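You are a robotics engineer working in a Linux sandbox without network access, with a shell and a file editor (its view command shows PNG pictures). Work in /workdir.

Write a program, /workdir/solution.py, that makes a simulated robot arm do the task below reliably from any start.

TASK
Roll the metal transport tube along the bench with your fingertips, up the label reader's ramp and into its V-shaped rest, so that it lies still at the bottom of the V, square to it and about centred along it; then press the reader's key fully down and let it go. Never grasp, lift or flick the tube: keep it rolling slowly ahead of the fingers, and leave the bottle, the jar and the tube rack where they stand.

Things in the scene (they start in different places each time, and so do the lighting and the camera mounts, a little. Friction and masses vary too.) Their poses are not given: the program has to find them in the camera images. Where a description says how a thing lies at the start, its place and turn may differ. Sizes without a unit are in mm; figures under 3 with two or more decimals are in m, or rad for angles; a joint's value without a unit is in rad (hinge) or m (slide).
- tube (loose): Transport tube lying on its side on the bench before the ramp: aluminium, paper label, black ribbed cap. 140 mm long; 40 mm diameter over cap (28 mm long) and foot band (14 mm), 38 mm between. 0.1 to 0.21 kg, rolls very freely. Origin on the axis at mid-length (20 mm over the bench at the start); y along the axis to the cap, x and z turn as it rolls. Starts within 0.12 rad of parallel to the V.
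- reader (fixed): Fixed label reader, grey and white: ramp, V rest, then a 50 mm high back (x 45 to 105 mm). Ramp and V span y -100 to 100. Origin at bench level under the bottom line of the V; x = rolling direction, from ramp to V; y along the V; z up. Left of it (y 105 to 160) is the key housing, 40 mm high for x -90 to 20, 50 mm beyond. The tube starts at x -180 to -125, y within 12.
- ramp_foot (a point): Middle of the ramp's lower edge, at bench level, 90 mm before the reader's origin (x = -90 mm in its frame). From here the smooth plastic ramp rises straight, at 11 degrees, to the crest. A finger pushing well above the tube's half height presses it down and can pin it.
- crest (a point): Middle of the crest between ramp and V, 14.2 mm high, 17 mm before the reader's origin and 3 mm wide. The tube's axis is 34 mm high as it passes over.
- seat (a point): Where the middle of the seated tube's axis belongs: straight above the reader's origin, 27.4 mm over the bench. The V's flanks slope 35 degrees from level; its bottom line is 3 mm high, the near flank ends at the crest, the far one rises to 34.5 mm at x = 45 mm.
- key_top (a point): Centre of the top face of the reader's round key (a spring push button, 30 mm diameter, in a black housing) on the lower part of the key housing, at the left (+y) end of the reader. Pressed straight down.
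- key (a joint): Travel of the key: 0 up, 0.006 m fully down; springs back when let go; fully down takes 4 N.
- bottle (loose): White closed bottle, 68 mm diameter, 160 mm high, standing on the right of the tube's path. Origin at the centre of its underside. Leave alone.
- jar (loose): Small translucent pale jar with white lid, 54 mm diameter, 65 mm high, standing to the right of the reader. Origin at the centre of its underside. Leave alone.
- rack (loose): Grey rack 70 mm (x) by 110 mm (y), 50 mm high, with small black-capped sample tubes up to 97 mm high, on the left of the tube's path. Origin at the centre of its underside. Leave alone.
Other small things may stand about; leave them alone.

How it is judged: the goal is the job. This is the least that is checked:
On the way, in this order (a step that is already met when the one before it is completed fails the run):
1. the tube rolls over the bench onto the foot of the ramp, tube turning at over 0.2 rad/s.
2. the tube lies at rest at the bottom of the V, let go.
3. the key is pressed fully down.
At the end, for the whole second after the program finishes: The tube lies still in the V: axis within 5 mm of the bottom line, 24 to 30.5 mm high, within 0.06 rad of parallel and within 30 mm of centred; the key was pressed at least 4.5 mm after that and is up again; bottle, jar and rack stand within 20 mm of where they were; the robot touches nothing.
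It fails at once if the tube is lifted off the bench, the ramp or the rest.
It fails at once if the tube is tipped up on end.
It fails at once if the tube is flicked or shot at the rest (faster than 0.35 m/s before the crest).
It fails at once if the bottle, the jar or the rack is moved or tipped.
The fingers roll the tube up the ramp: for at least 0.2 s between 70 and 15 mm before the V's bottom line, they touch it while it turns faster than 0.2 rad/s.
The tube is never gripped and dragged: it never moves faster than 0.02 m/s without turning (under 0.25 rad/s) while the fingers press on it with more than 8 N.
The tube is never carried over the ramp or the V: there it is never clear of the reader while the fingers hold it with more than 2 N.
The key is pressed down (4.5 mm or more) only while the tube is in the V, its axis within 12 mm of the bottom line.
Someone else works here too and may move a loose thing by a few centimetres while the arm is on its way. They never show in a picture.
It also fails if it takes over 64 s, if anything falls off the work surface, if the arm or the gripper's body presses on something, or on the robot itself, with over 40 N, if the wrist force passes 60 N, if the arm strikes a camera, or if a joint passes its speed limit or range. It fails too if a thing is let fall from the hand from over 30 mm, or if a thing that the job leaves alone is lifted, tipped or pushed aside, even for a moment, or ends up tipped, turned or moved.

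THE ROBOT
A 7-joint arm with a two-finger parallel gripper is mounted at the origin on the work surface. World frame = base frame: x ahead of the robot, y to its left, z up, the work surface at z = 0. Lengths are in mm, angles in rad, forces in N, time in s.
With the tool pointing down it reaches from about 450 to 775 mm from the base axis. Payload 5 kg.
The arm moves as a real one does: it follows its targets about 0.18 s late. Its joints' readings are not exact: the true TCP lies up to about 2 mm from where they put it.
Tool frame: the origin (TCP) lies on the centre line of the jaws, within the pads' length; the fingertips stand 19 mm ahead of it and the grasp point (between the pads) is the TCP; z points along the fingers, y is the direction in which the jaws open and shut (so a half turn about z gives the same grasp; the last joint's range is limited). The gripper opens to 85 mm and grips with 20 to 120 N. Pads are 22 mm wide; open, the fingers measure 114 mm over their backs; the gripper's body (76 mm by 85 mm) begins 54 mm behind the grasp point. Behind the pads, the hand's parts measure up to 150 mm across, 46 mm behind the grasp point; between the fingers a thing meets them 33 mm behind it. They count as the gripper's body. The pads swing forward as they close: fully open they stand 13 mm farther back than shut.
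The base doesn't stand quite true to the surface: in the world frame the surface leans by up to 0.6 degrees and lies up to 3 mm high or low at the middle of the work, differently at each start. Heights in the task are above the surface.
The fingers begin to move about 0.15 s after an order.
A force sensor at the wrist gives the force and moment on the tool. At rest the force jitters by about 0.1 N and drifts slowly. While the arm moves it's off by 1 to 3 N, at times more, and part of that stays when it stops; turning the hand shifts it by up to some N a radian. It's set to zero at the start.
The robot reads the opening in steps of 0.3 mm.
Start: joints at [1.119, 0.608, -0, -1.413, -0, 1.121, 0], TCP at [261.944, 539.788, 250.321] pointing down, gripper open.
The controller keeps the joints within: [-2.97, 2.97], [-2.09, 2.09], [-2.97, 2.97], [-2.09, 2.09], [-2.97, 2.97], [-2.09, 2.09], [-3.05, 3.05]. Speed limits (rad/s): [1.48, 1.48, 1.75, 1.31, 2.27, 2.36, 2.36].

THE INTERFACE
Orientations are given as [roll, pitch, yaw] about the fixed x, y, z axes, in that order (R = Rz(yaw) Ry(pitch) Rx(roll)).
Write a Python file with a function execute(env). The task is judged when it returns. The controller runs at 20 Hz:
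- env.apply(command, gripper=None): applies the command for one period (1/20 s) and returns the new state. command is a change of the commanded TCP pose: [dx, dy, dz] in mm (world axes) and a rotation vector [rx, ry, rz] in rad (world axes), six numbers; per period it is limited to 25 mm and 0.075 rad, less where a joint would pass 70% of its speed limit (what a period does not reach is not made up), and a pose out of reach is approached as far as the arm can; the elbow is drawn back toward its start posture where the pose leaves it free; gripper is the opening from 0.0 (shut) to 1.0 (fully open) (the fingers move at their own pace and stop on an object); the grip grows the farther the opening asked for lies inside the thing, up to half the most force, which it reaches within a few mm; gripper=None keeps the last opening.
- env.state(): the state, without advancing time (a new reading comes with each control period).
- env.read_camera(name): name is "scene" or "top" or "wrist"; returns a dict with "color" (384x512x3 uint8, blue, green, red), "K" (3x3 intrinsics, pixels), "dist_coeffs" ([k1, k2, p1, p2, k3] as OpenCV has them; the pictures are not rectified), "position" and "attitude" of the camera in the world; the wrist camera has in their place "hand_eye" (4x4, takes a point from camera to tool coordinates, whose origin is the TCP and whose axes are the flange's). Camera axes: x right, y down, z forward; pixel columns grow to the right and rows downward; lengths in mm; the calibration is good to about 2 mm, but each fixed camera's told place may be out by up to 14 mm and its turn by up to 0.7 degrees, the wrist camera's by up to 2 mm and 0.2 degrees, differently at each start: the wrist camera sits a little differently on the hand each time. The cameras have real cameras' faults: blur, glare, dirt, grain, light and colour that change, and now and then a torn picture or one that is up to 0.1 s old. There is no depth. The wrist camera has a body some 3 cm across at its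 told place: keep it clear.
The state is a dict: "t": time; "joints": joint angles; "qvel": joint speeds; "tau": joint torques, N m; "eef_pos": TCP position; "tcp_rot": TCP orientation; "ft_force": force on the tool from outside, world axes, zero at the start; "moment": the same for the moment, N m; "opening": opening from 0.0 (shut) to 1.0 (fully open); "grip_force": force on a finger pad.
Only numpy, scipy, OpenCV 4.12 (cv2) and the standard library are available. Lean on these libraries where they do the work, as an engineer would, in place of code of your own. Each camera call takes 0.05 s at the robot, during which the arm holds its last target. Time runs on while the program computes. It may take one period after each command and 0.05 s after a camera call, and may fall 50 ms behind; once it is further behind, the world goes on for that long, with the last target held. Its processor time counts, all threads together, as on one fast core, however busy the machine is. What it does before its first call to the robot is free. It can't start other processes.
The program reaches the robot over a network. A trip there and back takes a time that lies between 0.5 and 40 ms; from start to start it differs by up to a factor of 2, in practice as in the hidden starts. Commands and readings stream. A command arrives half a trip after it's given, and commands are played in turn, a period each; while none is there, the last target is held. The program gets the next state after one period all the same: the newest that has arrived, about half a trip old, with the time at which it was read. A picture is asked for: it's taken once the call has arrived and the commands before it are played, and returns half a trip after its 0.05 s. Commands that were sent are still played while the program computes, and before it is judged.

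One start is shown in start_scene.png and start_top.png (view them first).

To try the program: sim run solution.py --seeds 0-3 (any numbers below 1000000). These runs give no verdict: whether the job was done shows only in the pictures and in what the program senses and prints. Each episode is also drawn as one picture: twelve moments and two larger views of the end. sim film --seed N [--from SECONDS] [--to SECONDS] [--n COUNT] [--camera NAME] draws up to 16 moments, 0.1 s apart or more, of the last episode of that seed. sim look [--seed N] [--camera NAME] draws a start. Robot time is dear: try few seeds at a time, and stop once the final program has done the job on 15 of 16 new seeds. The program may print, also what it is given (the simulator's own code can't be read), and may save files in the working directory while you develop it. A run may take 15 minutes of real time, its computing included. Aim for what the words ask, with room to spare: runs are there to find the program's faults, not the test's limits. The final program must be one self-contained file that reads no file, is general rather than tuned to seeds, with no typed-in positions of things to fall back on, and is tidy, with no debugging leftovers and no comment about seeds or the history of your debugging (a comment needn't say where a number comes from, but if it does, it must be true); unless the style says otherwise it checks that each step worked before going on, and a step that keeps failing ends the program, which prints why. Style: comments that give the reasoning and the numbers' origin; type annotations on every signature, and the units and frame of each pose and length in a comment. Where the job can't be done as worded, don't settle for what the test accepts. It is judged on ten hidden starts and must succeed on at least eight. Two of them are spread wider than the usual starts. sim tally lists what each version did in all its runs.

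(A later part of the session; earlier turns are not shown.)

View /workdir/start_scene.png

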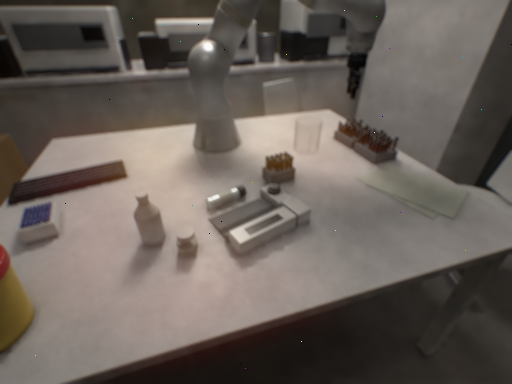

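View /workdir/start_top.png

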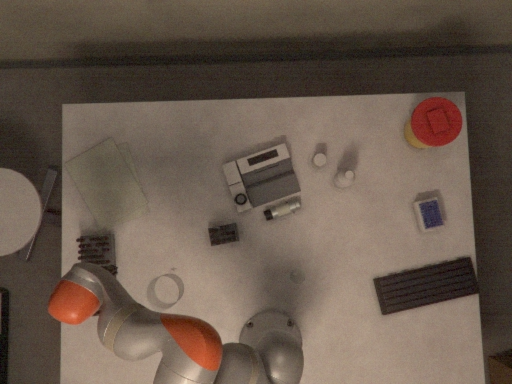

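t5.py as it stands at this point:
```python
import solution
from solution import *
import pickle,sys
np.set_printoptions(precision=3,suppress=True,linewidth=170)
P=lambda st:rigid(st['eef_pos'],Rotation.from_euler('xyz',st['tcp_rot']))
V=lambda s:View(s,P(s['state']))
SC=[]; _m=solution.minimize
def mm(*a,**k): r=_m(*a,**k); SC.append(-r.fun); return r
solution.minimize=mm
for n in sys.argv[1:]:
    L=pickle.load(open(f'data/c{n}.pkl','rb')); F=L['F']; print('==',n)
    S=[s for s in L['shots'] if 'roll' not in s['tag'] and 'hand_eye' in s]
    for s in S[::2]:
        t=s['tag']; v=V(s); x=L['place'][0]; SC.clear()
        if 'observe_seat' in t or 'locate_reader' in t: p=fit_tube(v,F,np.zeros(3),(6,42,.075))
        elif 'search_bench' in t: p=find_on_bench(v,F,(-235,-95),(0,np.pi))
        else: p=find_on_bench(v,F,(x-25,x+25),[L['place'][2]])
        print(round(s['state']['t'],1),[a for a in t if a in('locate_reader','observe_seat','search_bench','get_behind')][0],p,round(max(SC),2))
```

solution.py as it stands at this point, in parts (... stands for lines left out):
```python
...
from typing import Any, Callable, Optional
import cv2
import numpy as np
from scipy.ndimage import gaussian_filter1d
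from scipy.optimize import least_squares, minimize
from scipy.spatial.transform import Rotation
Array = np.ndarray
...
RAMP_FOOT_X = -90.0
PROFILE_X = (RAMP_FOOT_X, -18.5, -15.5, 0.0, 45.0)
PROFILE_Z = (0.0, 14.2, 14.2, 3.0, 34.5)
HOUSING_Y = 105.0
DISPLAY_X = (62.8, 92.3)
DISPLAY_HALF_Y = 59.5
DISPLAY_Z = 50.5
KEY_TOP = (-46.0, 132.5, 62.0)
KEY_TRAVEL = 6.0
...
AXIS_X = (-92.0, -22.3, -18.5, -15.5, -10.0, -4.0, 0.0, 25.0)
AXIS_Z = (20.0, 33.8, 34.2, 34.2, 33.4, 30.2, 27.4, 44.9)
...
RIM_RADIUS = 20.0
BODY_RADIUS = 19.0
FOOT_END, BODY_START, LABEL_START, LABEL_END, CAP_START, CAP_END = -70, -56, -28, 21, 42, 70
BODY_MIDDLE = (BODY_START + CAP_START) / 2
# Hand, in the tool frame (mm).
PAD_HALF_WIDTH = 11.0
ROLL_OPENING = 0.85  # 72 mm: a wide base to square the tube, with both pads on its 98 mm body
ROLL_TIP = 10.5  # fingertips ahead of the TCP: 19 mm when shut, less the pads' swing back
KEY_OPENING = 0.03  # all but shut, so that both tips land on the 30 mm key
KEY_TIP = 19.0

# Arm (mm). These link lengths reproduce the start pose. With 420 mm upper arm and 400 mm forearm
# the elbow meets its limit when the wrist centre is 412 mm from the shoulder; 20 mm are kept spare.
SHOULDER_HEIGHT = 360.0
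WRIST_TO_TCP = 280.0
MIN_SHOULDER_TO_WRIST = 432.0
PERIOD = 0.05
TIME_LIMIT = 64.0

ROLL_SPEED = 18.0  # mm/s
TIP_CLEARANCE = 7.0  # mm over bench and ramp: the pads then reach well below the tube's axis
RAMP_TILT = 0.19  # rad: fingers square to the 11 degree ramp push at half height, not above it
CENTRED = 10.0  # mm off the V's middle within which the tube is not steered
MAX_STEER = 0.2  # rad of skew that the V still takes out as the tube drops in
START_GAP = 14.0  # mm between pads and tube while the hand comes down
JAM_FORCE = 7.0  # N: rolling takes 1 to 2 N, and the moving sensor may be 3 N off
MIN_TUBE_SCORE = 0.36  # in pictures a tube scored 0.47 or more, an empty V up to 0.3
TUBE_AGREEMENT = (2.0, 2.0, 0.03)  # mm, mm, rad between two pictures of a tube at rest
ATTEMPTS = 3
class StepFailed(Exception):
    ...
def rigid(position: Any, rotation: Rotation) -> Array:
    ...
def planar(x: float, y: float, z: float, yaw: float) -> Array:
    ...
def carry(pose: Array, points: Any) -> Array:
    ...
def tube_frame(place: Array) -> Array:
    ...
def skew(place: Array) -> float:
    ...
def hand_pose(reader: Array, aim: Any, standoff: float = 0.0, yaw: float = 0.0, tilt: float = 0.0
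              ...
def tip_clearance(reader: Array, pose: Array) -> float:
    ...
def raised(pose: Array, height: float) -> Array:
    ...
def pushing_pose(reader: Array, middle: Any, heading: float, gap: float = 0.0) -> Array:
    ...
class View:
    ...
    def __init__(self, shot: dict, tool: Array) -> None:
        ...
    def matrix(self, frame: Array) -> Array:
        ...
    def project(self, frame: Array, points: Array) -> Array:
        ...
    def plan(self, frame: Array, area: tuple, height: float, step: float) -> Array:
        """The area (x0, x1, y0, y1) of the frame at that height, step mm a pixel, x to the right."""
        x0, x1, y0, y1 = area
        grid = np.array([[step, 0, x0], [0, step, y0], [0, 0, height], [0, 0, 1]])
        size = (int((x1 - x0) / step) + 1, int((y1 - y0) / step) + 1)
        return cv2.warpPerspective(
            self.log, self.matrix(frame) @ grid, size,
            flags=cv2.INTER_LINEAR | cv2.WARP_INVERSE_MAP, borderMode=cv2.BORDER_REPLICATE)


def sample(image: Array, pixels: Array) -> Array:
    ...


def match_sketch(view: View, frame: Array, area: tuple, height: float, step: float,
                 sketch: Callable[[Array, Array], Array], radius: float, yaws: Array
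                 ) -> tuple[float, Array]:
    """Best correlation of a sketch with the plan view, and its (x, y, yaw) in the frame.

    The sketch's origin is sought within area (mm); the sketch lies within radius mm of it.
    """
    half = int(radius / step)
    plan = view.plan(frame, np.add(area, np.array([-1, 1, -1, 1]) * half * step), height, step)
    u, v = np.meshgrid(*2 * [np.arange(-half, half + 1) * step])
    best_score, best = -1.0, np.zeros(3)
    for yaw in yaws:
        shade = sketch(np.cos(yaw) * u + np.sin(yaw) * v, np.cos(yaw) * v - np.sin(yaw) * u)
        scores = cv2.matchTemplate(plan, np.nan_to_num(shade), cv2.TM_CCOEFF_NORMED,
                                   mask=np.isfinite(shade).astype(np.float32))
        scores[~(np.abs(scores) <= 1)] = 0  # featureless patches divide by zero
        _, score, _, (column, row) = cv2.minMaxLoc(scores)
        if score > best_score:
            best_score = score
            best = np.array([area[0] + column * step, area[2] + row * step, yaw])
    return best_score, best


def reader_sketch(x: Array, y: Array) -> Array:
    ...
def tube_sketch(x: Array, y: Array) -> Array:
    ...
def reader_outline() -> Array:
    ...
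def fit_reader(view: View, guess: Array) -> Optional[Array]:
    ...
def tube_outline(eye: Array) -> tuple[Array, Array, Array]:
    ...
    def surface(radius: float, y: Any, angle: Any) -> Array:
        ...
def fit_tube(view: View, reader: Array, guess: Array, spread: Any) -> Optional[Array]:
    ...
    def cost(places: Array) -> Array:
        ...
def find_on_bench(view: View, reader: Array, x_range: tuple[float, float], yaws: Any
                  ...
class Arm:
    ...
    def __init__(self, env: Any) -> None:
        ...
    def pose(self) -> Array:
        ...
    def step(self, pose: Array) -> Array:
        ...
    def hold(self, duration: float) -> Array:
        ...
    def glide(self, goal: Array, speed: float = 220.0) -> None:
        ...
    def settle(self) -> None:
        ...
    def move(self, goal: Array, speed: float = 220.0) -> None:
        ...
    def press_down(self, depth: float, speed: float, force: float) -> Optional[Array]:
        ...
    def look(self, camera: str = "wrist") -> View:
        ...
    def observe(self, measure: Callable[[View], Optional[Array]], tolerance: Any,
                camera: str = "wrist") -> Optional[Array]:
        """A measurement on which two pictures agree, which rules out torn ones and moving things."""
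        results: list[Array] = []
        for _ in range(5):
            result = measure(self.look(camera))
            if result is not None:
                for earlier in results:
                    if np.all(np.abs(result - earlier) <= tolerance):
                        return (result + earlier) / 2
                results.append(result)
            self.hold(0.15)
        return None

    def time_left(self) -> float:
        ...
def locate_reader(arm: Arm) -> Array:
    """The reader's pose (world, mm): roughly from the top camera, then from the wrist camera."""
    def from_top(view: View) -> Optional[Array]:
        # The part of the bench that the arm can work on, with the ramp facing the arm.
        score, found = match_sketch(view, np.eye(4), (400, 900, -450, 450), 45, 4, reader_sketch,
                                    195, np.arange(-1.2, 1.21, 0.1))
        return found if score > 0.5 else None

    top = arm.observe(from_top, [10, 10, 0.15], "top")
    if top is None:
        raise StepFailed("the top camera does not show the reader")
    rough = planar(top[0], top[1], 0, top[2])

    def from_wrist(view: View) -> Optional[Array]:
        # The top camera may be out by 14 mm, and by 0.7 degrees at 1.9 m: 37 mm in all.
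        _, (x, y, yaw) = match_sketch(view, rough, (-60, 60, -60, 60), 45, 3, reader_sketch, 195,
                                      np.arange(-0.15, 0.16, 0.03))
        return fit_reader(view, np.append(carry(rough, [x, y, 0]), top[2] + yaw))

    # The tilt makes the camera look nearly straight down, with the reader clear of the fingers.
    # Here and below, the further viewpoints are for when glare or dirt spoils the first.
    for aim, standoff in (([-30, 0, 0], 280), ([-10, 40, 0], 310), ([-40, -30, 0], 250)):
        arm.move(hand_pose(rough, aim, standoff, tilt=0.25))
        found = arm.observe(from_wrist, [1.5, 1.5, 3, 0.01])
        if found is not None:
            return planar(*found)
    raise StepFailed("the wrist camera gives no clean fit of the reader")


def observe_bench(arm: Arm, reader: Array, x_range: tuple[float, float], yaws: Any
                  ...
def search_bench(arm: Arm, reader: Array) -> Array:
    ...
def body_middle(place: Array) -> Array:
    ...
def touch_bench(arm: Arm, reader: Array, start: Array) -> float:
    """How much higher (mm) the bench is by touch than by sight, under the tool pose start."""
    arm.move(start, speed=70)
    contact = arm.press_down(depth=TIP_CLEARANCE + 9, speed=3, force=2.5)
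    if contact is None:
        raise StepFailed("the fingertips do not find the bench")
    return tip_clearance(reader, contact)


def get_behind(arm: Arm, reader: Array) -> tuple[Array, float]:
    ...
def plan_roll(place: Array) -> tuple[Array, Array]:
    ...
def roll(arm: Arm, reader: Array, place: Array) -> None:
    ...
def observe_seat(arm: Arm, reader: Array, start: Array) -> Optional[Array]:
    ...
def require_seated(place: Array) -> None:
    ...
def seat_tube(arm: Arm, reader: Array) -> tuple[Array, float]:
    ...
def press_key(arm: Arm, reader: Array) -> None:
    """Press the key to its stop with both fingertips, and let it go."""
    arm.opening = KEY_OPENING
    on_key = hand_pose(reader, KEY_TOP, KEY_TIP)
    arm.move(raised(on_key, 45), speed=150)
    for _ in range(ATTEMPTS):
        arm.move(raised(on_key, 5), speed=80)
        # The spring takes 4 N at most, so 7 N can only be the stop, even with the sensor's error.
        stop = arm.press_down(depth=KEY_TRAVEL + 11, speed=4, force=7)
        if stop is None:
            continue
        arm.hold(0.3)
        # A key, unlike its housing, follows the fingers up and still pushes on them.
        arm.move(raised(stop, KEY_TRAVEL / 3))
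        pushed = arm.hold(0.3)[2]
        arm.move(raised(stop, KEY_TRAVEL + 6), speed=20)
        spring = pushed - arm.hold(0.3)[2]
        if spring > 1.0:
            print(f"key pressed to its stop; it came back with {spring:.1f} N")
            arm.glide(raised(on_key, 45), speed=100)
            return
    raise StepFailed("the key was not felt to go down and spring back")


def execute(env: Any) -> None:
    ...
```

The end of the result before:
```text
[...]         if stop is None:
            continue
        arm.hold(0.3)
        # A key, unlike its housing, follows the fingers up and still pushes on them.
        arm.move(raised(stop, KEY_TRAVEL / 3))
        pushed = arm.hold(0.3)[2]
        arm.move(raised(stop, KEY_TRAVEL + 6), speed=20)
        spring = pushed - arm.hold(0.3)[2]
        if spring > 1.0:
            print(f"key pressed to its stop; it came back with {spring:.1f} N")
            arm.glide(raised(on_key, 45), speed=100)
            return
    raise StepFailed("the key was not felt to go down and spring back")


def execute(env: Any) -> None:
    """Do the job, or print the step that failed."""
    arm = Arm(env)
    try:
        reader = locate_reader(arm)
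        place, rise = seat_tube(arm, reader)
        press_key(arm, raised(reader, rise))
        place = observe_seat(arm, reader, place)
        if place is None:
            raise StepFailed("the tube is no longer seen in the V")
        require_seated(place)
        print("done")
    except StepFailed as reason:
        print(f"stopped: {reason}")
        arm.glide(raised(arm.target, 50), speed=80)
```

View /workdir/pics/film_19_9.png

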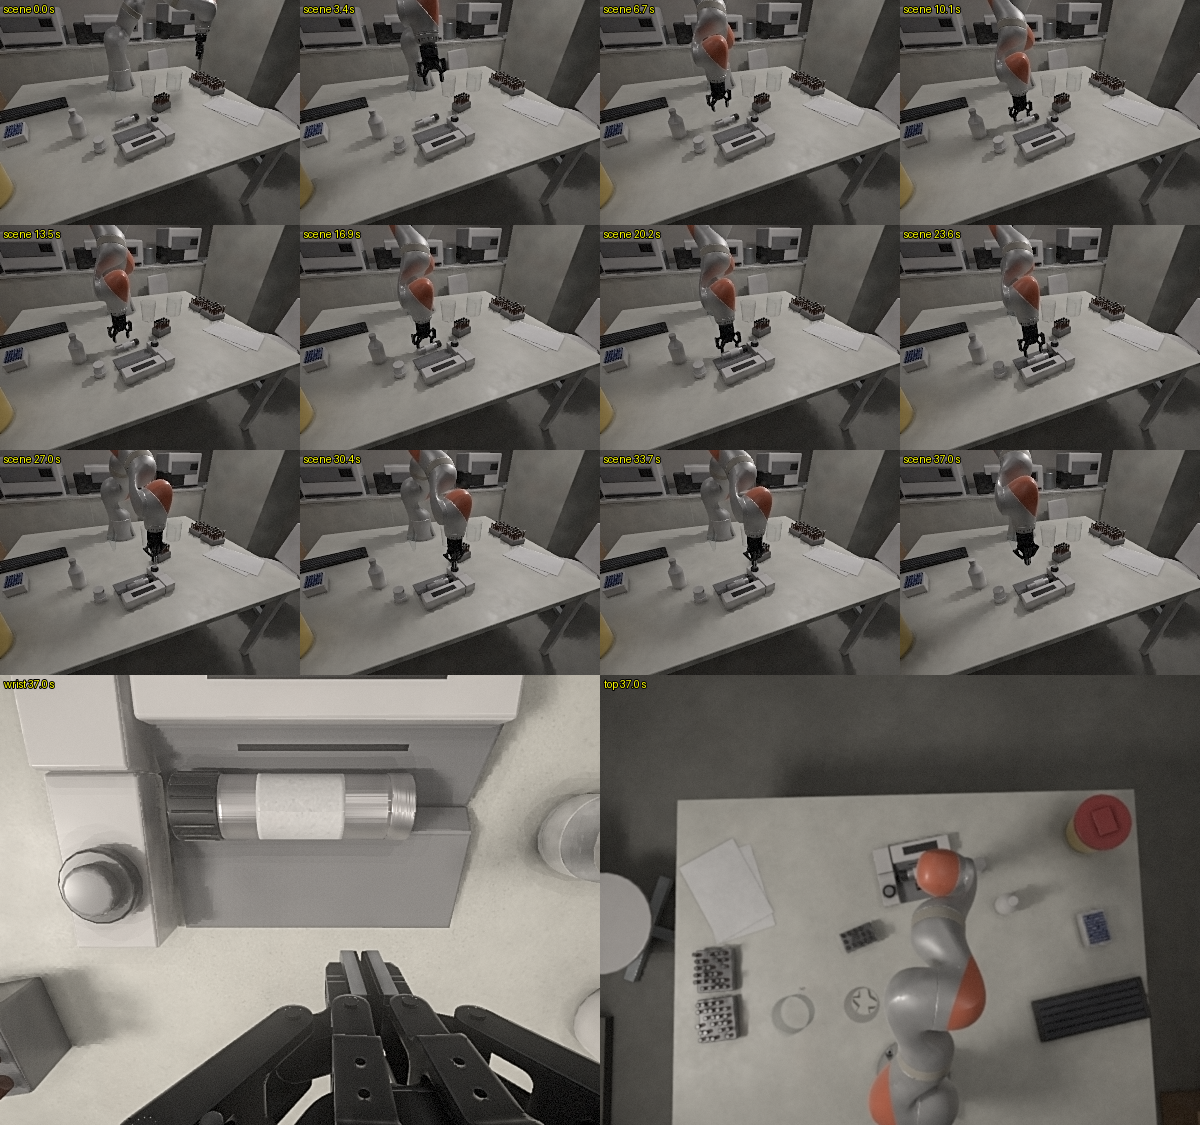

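```bash
cd /workdir; python3 - <<'E'
s=open('solution.py').read()
def rep(a,b):
    global s
    assert s.count(a)==1,a
    s=s.replace(a,b)
rep('''    contact = arm.press_down(depth=TIP_CLEARANCE + 9, speed=3, force=2.5)''','''    # 4 N is clear of the moving sensor's error, and the stiff bench gives it within 0.2 mm.
    contact = arm.press_down(depth=TIP_CLEARANCE + 9, speed=3, force=4)''')
rep("depth=KEY_TRAVEL + 11","depth=KEY_TRAVEL + 15")
rep("([-10, 40, 0], 310), ([-40, -30, 0], 250)","([-10, 80, 0], 310), ([-40, -50, 0], 260)")
rep('"""The area (x0, x1, y0, y1) of the frame at that height, step mm a pixel, x to the right."""','"""Plan view of the frame\'s area (x0, x1, y0, y1) at height, all in mm; step mm a pixel."""')
rep('"""A measurement on which two pictures agree, which rules out torn ones and moving things."""','"""A measurement that two pictures agree on: this rules out torn ones and moving things."""')
rep("# Arm (mm). These link lengths reproduce the start pose. With 420 mm upper arm and 400 mm forearm\n# the elbow meets its limit when the wrist centre is 412 mm from the shoulder; 20 mm are kept spare.",
"# Arm (mm). These lengths, with 420 mm upper arm and 400 mm forearm, reproduce the start pose. The\n# elbow meets its limit when the wrist centre is 412 mm from the shoulder; 20 mm are kept spare.")
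rep("PERIOD = 0.05\nTIME_LIMIT = 64.0\n\n","\nPERIOD = 0.05  # s\nTIME_LIMIT = 64.0  # s\n")
rep('''        """Plan view''','''        """Plan view''')
rep("                 sketch: Callable[[Array, Array], Array], radius: float, yaws: Array\n","                 sketch: Callable[[Array, Array], Array], radius: float, yaws: Any\n")
rep("    The sketch's origin is sought within area (mm); the sketch lies within radius mm of it.\n","    The sketch's origin is sought within area; the sketch lies within radius of it. Area, height\n    and step are as for View.plan, radius is in mm and yaws are the turns to try, in rad.\n")
open('solution.py','w').write(s)
E
awk 'length>100{print FILENAME": "FNR}' solution.py; python3 t5.py 03 04 05 06 09 10 11 12 | awk '/==/{printf "\n%s ",$2; next}{printf "%s:%s ",substr($2,1,6),$NF}'
```

```text

03 locate:0.18 search:0.48 get_be:0.48 get_be:0.53 observ:0.62 observ:0.62 
04 locate:0.2 search:0.72 get_be:0.75 get_be:0.66 observ:0.76 observ:0.76 
05 locate:0.21 search:0.49 get_be:0.5 get_be:0.51 observ:0.52 observ:0.51 
06 locate:0.19 search:0.59 get_be:0.6 get_be:0.51 observ:0.55 observ:0.58 
09 locate:0.24 search:0.64 get_be:0.61 get_be:0.62 observ:0.52 observ:0.53 
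10 locate:0.19 search:0.61 get_be:0.59 get_be:0.59 observ:0.49 observ:0.49 
11 locate:0.23 search:0.63 get_be:0.61 get_be:0.61 observ:0.62 observ:0.62 
12 locate:0.21 search:0.52 get_be:0.56 get_be:0.57 observ:0.51 observ:0.52
```

```bash
cd /workdir; sed -i 's/^MIN_TUBE_SCORE = .*/MIN_TUBE_SCORE = 0.34  # in pictures a tube scored about 0.5 to 0.75, an empty V about 0.2/' solution.py; sim run solution.py --seeds 100-103; sim run solution.py --seeds 104-107
```

```text
seed 100: ran (36.12 s, 0.7 s of it while the program computed)
  peaks (forces smoothed over 0.04 s; joint_speed as a share of its limit): {'wrist_N': 14.99, 'joint_speed': 0.49}
  printed:
    tube at x -126.4, y -1.4 mm, +0.099 rad askew
    tube seated: -0.2 mm across, +9.2 mm along, -0.001 rad askew
    key pressed to its stop; it came back with 3.3 N
    tube seated: -0.0 mm across, +9.2 mm along, -0.000 rad askew
    done
seed 101: ran (38.93 s, 0.62 s of it while the program computed)
  peaks (forces smoothed over 0.04 s; joint_speed as a share of its limit): {'wrist_N': 16.09, 'joint_speed': 0.5}
  printed:
    tube at x -163.7, y 6.8 mm, -0.035 rad askew
    tube seated: -0.0 mm across, +7.0 mm along, -0.014 rad askew
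    key pressed to its stop; it came back with 2.7 N
    tube seated: -0.6 mm across, +6.9 mm along, -0.031 rad askew
    done
seed 102: ran (36.35 s, 0.67 s of it while the program computed)
  peaks (forces smoothed over 0.04 s; joint_speed as a share of its limit): {'wrist_N': 17.58, 'joint_speed': 0.5}
  printed:
    tube at x -142.8, y -4.3 mm, +0.018 rad askew
    tube seated: -0.2 mm across, -0.9 mm along, +0.003 rad askew
    key pressed to its stop; it came back with 3.6 N
    tube seated: -0.1 mm across, -0.9 mm along, +0.003 rad askew
    done
seed 103: ran (36.62 s, 0.68 s of it while the program computed)
  peaks (forces smoothed over 0.04 s; joint_speed as a share of its limit): {'wrist_N': 12.64, 'joint_speed': 0.46}
  printed:
    tube at x -130.6, y -12.4 mm, +0.080 rad askew
    tube seated: +0.4 mm across, -7.6 mm along, -0.007 rad askew
    key pressed to its stop; it came back with 3.4 N
    tube seated: +0.4 mm across, -7.6 mm along, -0.007 rad askew
    done
seed 100 drawn, picture: /workdir/pics/film_23_100.png
seed 101 drawn, picture: /workdir/pics/film_23_101.png
seed 102 drawn, picture: /workdir/pics/film_23_102.png
seed 103 drawn, picture: /workdir/pics/film_23_103.png
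4 run
seed 104: ran (37.77 s, 0.59 s of it while the program computed)
  peaks (forces smoothed over 0.04 s; joint_speed as a share of its limit): {'wrist_N': 12.81, 'joint_speed': 0.49}
  printed:
    tube at x -159.6, y 3.9 mm, -0.022 rad askew
    tube seated: +0.6 mm across, +2.9 mm along, -0.002 rad askew
    key pressed to its stop; it came back with 3.1 N
    tube seated: +0.7 mm across, +2.9 mm along, -0.004 rad askew
    done
seed 105: ran (37.43 s, 0.7 s of it while the program computed)
  peaks (forces smoothed over 0.04 s; joint_speed as a share of its limit): {'wrist_N': 14.98, 'joint_speed': 0.5}
  printed:
    tube at x -158.0, y -9.5 mm, +0.010 rad askew
    tube seated: +0.1 mm across, -7.2 mm along, +0.002 rad askew
    key pressed to its stop; it came back with 3.3 N
    tube seated: +0.1 mm across, -7.3 mm along, +0.004 rad askew
    done
seed 106: ran (36.92 s, 0.55 s of it while the program computed)
  peaks (forces smoothed over 0.04 s; joint_speed as a share of its limit): {'wrist_N': 14.84, 'joint_speed': 0.48}
  printed:
    tube at x -127.3, y -11.8 mm, -0.072 rad askew
    tube seated: -0.4 mm across, -8.2 mm along, -0.001 rad askew
    key pressed to its stop; it came back with 3.2 N
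    tube seated: -0.6 mm across, -8.7 mm along, -0.006 rad askew
    done
seed 107: ran (37.56 s, 0.67 s of it while the program computed)
  peaks (forces smoothed over 0.04 s; joint_speed as a share of its limit): {'wrist_N': 19.12, 'joint_speed': 0.49}
  printed:
    tube at x -153.8, y -12.1 mm, +0.129 rad askew
    tube seated: -0.6 mm across, -0.4 mm along, +0.003 rad askew
    key pressed to its stop; it came back with 3.5 N
    tube seated: -0.6 mm across, -0.4 mm along, +0.002 rad askew
    done
seed 104 drawn, picture: /workdir/pics/film_27_104.png
seed 105 drawn, picture: /workdir/pics/film_27_105.png
seed 106 drawn, picture: /workdir/pics/film_27_106.png
seed 107 drawn, picture: /workdir/pics/film_27_107.png
4 run
```

```bash
cd /workdir; sim run solution.py --seeds 108-111; sim run solution.py --seeds 112-115
```

```text
seed 108: ran (37.67 s, 0.83 s of it while the program computed)
  peaks (forces smoothed over 0.04 s; joint_speed as a share of its limit): {'wrist_N': 10.64, 'joint_speed': 0.5}
  printed:
    tube at x -166.8, y -14.4 mm, +0.101 rad askew
    tube seated: -1.1 mm across, -1.6 mm along, +0.007 rad askew
    key pressed to its stop; it came back with 2.7 N
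    tube seated: -1.0 mm across, -1.6 mm along, +0.009 rad askew
    done
seed 109: ran (37.01 s, 0.62 s of it while the program computed)
  peaks (forces smoothed over 0.04 s; joint_speed as a share of its limit): {'wrist_N': 14.54, 'joint_speed': 0.53}
  printed:
    tube at x -147.5, y -11.1 mm, -0.003 rad askew
    tube seated: -0.9 mm across, -8.8 mm along, -0.005 rad askew
    key pressed to its stop; it came back with 3.2 N
    tube seated: -0.9 mm across, -8.8 mm along, -0.008 rad askew
    done
seed 110: ran (38.01 s, 0.69 s of it while the program computed)
  peaks (forces smoothed over 0.04 s; joint_speed as a share of its limit): {'wrist_N': 17.88, 'joint_speed': 0.5}
  printed:
    tube at x -166.7, y 5.6 mm, +0.045 rad askew
    tube seated: +0.0 mm across, +13.9 mm along, -0.004 rad askew
    key pressed to its stop; it came back with 3.7 N
    tube seated: +0.1 mm across, +13.9 mm along, -0.003 rad askew
    done
seed 111: ran (37.16 s, 0.68 s of it while the program computed)
  peaks (forces smoothed over 0.04 s; joint_speed as a share of its limit): {'wrist_N': 12.03, 'joint_speed': 0.49}
  printed:
    tube at x -138.5, y -10.9 mm, +0.118 rad askew
    tube seated: -0.1 mm across, -2.9 mm along, -0.008 rad askew
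    key pressed to its stop; it came back with 3.2 N
    tube seated: -0.2 mm across, -2.8 mm along, -0.008 rad askew
    done
seed 108 drawn, picture: /workdir/pics/film_31_108.png
seed 109 drawn, picture: /workdir/pics/film_31_109.png
seed 110 drawn, picture: /workdir/pics/film_31_110.png
seed 111 drawn, picture: /workdir/pics/film_31_111.png
4 run
seed 112: ran (38.95 s, 0.7 s of it while the program computed)
  peaks (forces smoothed over 0.04 s; joint_speed as a share of its limit): {'wrist_N': 12.77, 'joint_speed': 0.59}
  printed:
    tube at x -175.7, y -3.7 mm, -0.060 rad askew
    tube seated: -0.2 mm across, -5.2 mm along, +0.004 rad askew
    key pressed to its stop; it came back with 3.1 N
    tube seated: -0.3 mm across, -6.4 mm along, +0.008 rad askew
    done
seed 113: ran (38.13 s, 0.6 s of it while the program computed)
  peaks (forces smoothed over 0.04 s; joint_speed as a share of its limit): {'wrist_N': 15.57, 'joint_speed': 0.51}
  printed:
    tube at x -155.1, y 9.0 mm, -0.086 rad askew
    tube seated: -0.2 mm across, +6.2 mm along, +0.007 rad askew
    key pressed to its stop; it came back with 3.1 N
    tube seated: -0.1 mm across, +5.4 mm along, +0.009 rad askew
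    done
seed 114: ran (37.76 s, 0.73 s of it while the program computed)
  peaks (forces smoothed over 0.04 s; joint_speed as a share of its limit): {'wrist_N': 15.26, 'joint_speed': 0.47}
  printed:
    tube at x -147.3, y 1.0 mm, +0.001 rad askew
    tube seated: -0.4 mm across, +4.1 mm along, +0.004 rad askew
    key pressed to its stop; it came back with 3.1 N
    tube seated: -0.5 mm across, +4.1 mm along, +0.004 rad askew
    done
seed 115: ran (38.56 s, 0.65 s of it while the program computed)
  peaks (forces smoothed over 0.04 s; joint_speed as a share of its limit): {'wrist_N': 15.12, 'joint_speed': 0.47}
  printed:
    tube at x -180.6, y -12.7 mm, -0.016 rad askew
    tube seated: -1.3 mm across, -9.3 mm along, +0.009 rad askew
    key pressed to its stop; it came back with 3.1 N
    tube seated: -1.3 mm across, -9.3 mm along, +0.009 rad askew
    done
seed 112 drawn, picture: /workdir/pics/film_35_112.png
seed 113 drawn, picture: /workdir/pics/film_35_113.png
seed 114 drawn, picture: /workdir/pics/film_35_114.png
seed 115 drawn, picture: /workdir/pics/film_35_115.png
4 run
```

```bash
cd /workdir; python3 - <<'E'
import cv2,glob,numpy as np
T=[]
for s in range(100,116):
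    im=cv2.imread(glob.glob(f'pics/film_*_{s}.png')[0])
    a=cv2.resize(im[60:190,30:230],(320,208)); b=cv2.resize(im[510:640,930:1130],(320,208)); w=cv2.resize(im[675:1025,:600],(356,208),interpolation=cv2.INTER_AREA)
    t=np.hstack([a,b,w]); cv2.putText(t,str(s),(4,200),0,.7,(0,255,255),2); T.append(t)
cv2.imwrite('m.png',np.vstack([np.hstack(T[i:i+2]) for i in range(0,16,2)]))
E
sim tally; sim film --seed 107 --from 15 --to 25 --n 16 --camera wrist
```

View /workdir/m.png

```text
version 1, probe.py: 1 runs, on seeds 0; peak wrist force 0 N, highest fall 0 mm, largest shift of a thing to be left alone 0 mm
version 2, probe.py: 4 runs, on seeds 0-3; peak wrist force 1 N, highest fall 0 mm, largest shift of a thing to be left alone 0 mm
version 3, proto.py: 1 runs, on seeds 2; peak wrist force 30 N, highest fall 1 mm, largest shift of a thing to be left alone 0 mm
version 4, dev.py: 3 runs, on seeds 0-1,3; peak wrist force 16 N, highest fall 1 mm, largest shift of a thing to be left alone 0 mm
version 5, dev.py: 4 runs, on seeds 4-7; peak wrist force 15 N, highest fall 0 mm, largest shift of a thing to be left alone 0 mm
version 6, dev.py: 2 runs, on seeds 5,7; peak wrist force 15 N, highest fall 0 mm, largest shift of a thing to be left alone 0 mm
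version 7, dev.py: 4 runs, on seeds 7-10; peak wrist force 17 N, highest fall 1 mm, largest shift of a thing to be left alone 0 mm
version 8, solution.py as it stands: 16 runs, on seeds 100-115; peak wrist force 19 N, highest fall 1 mm, largest shift of a thing to be left alone 0 mm
picture: /workdir/pics/part_0_107.png
```

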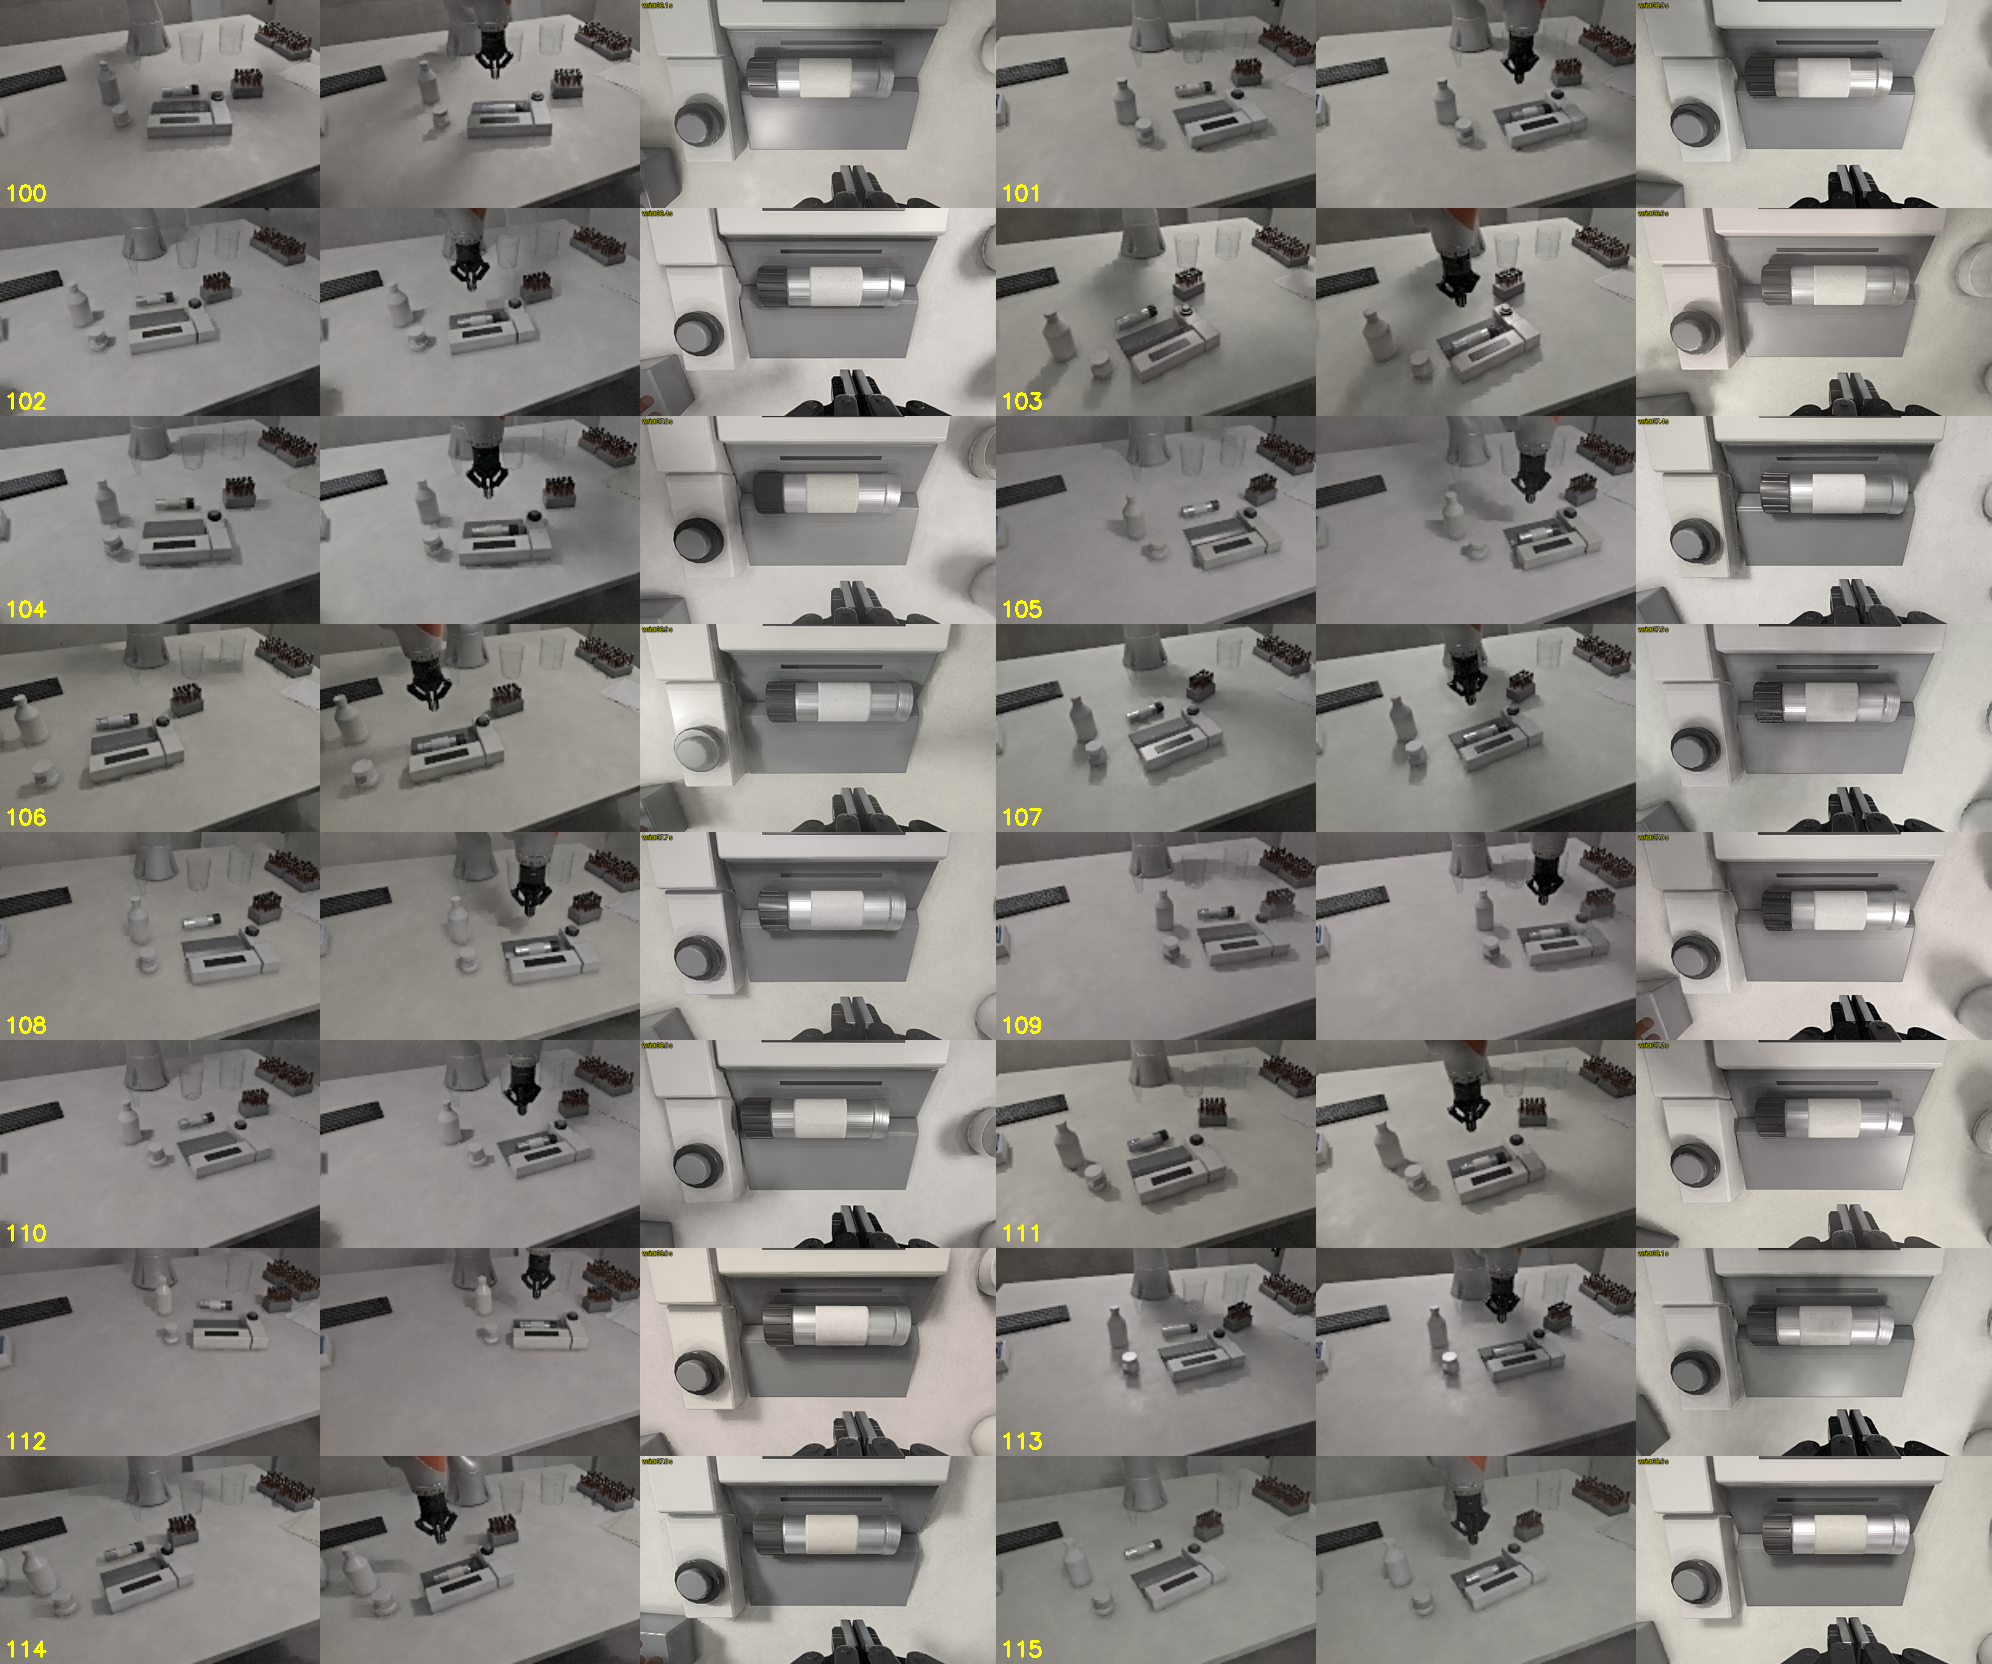

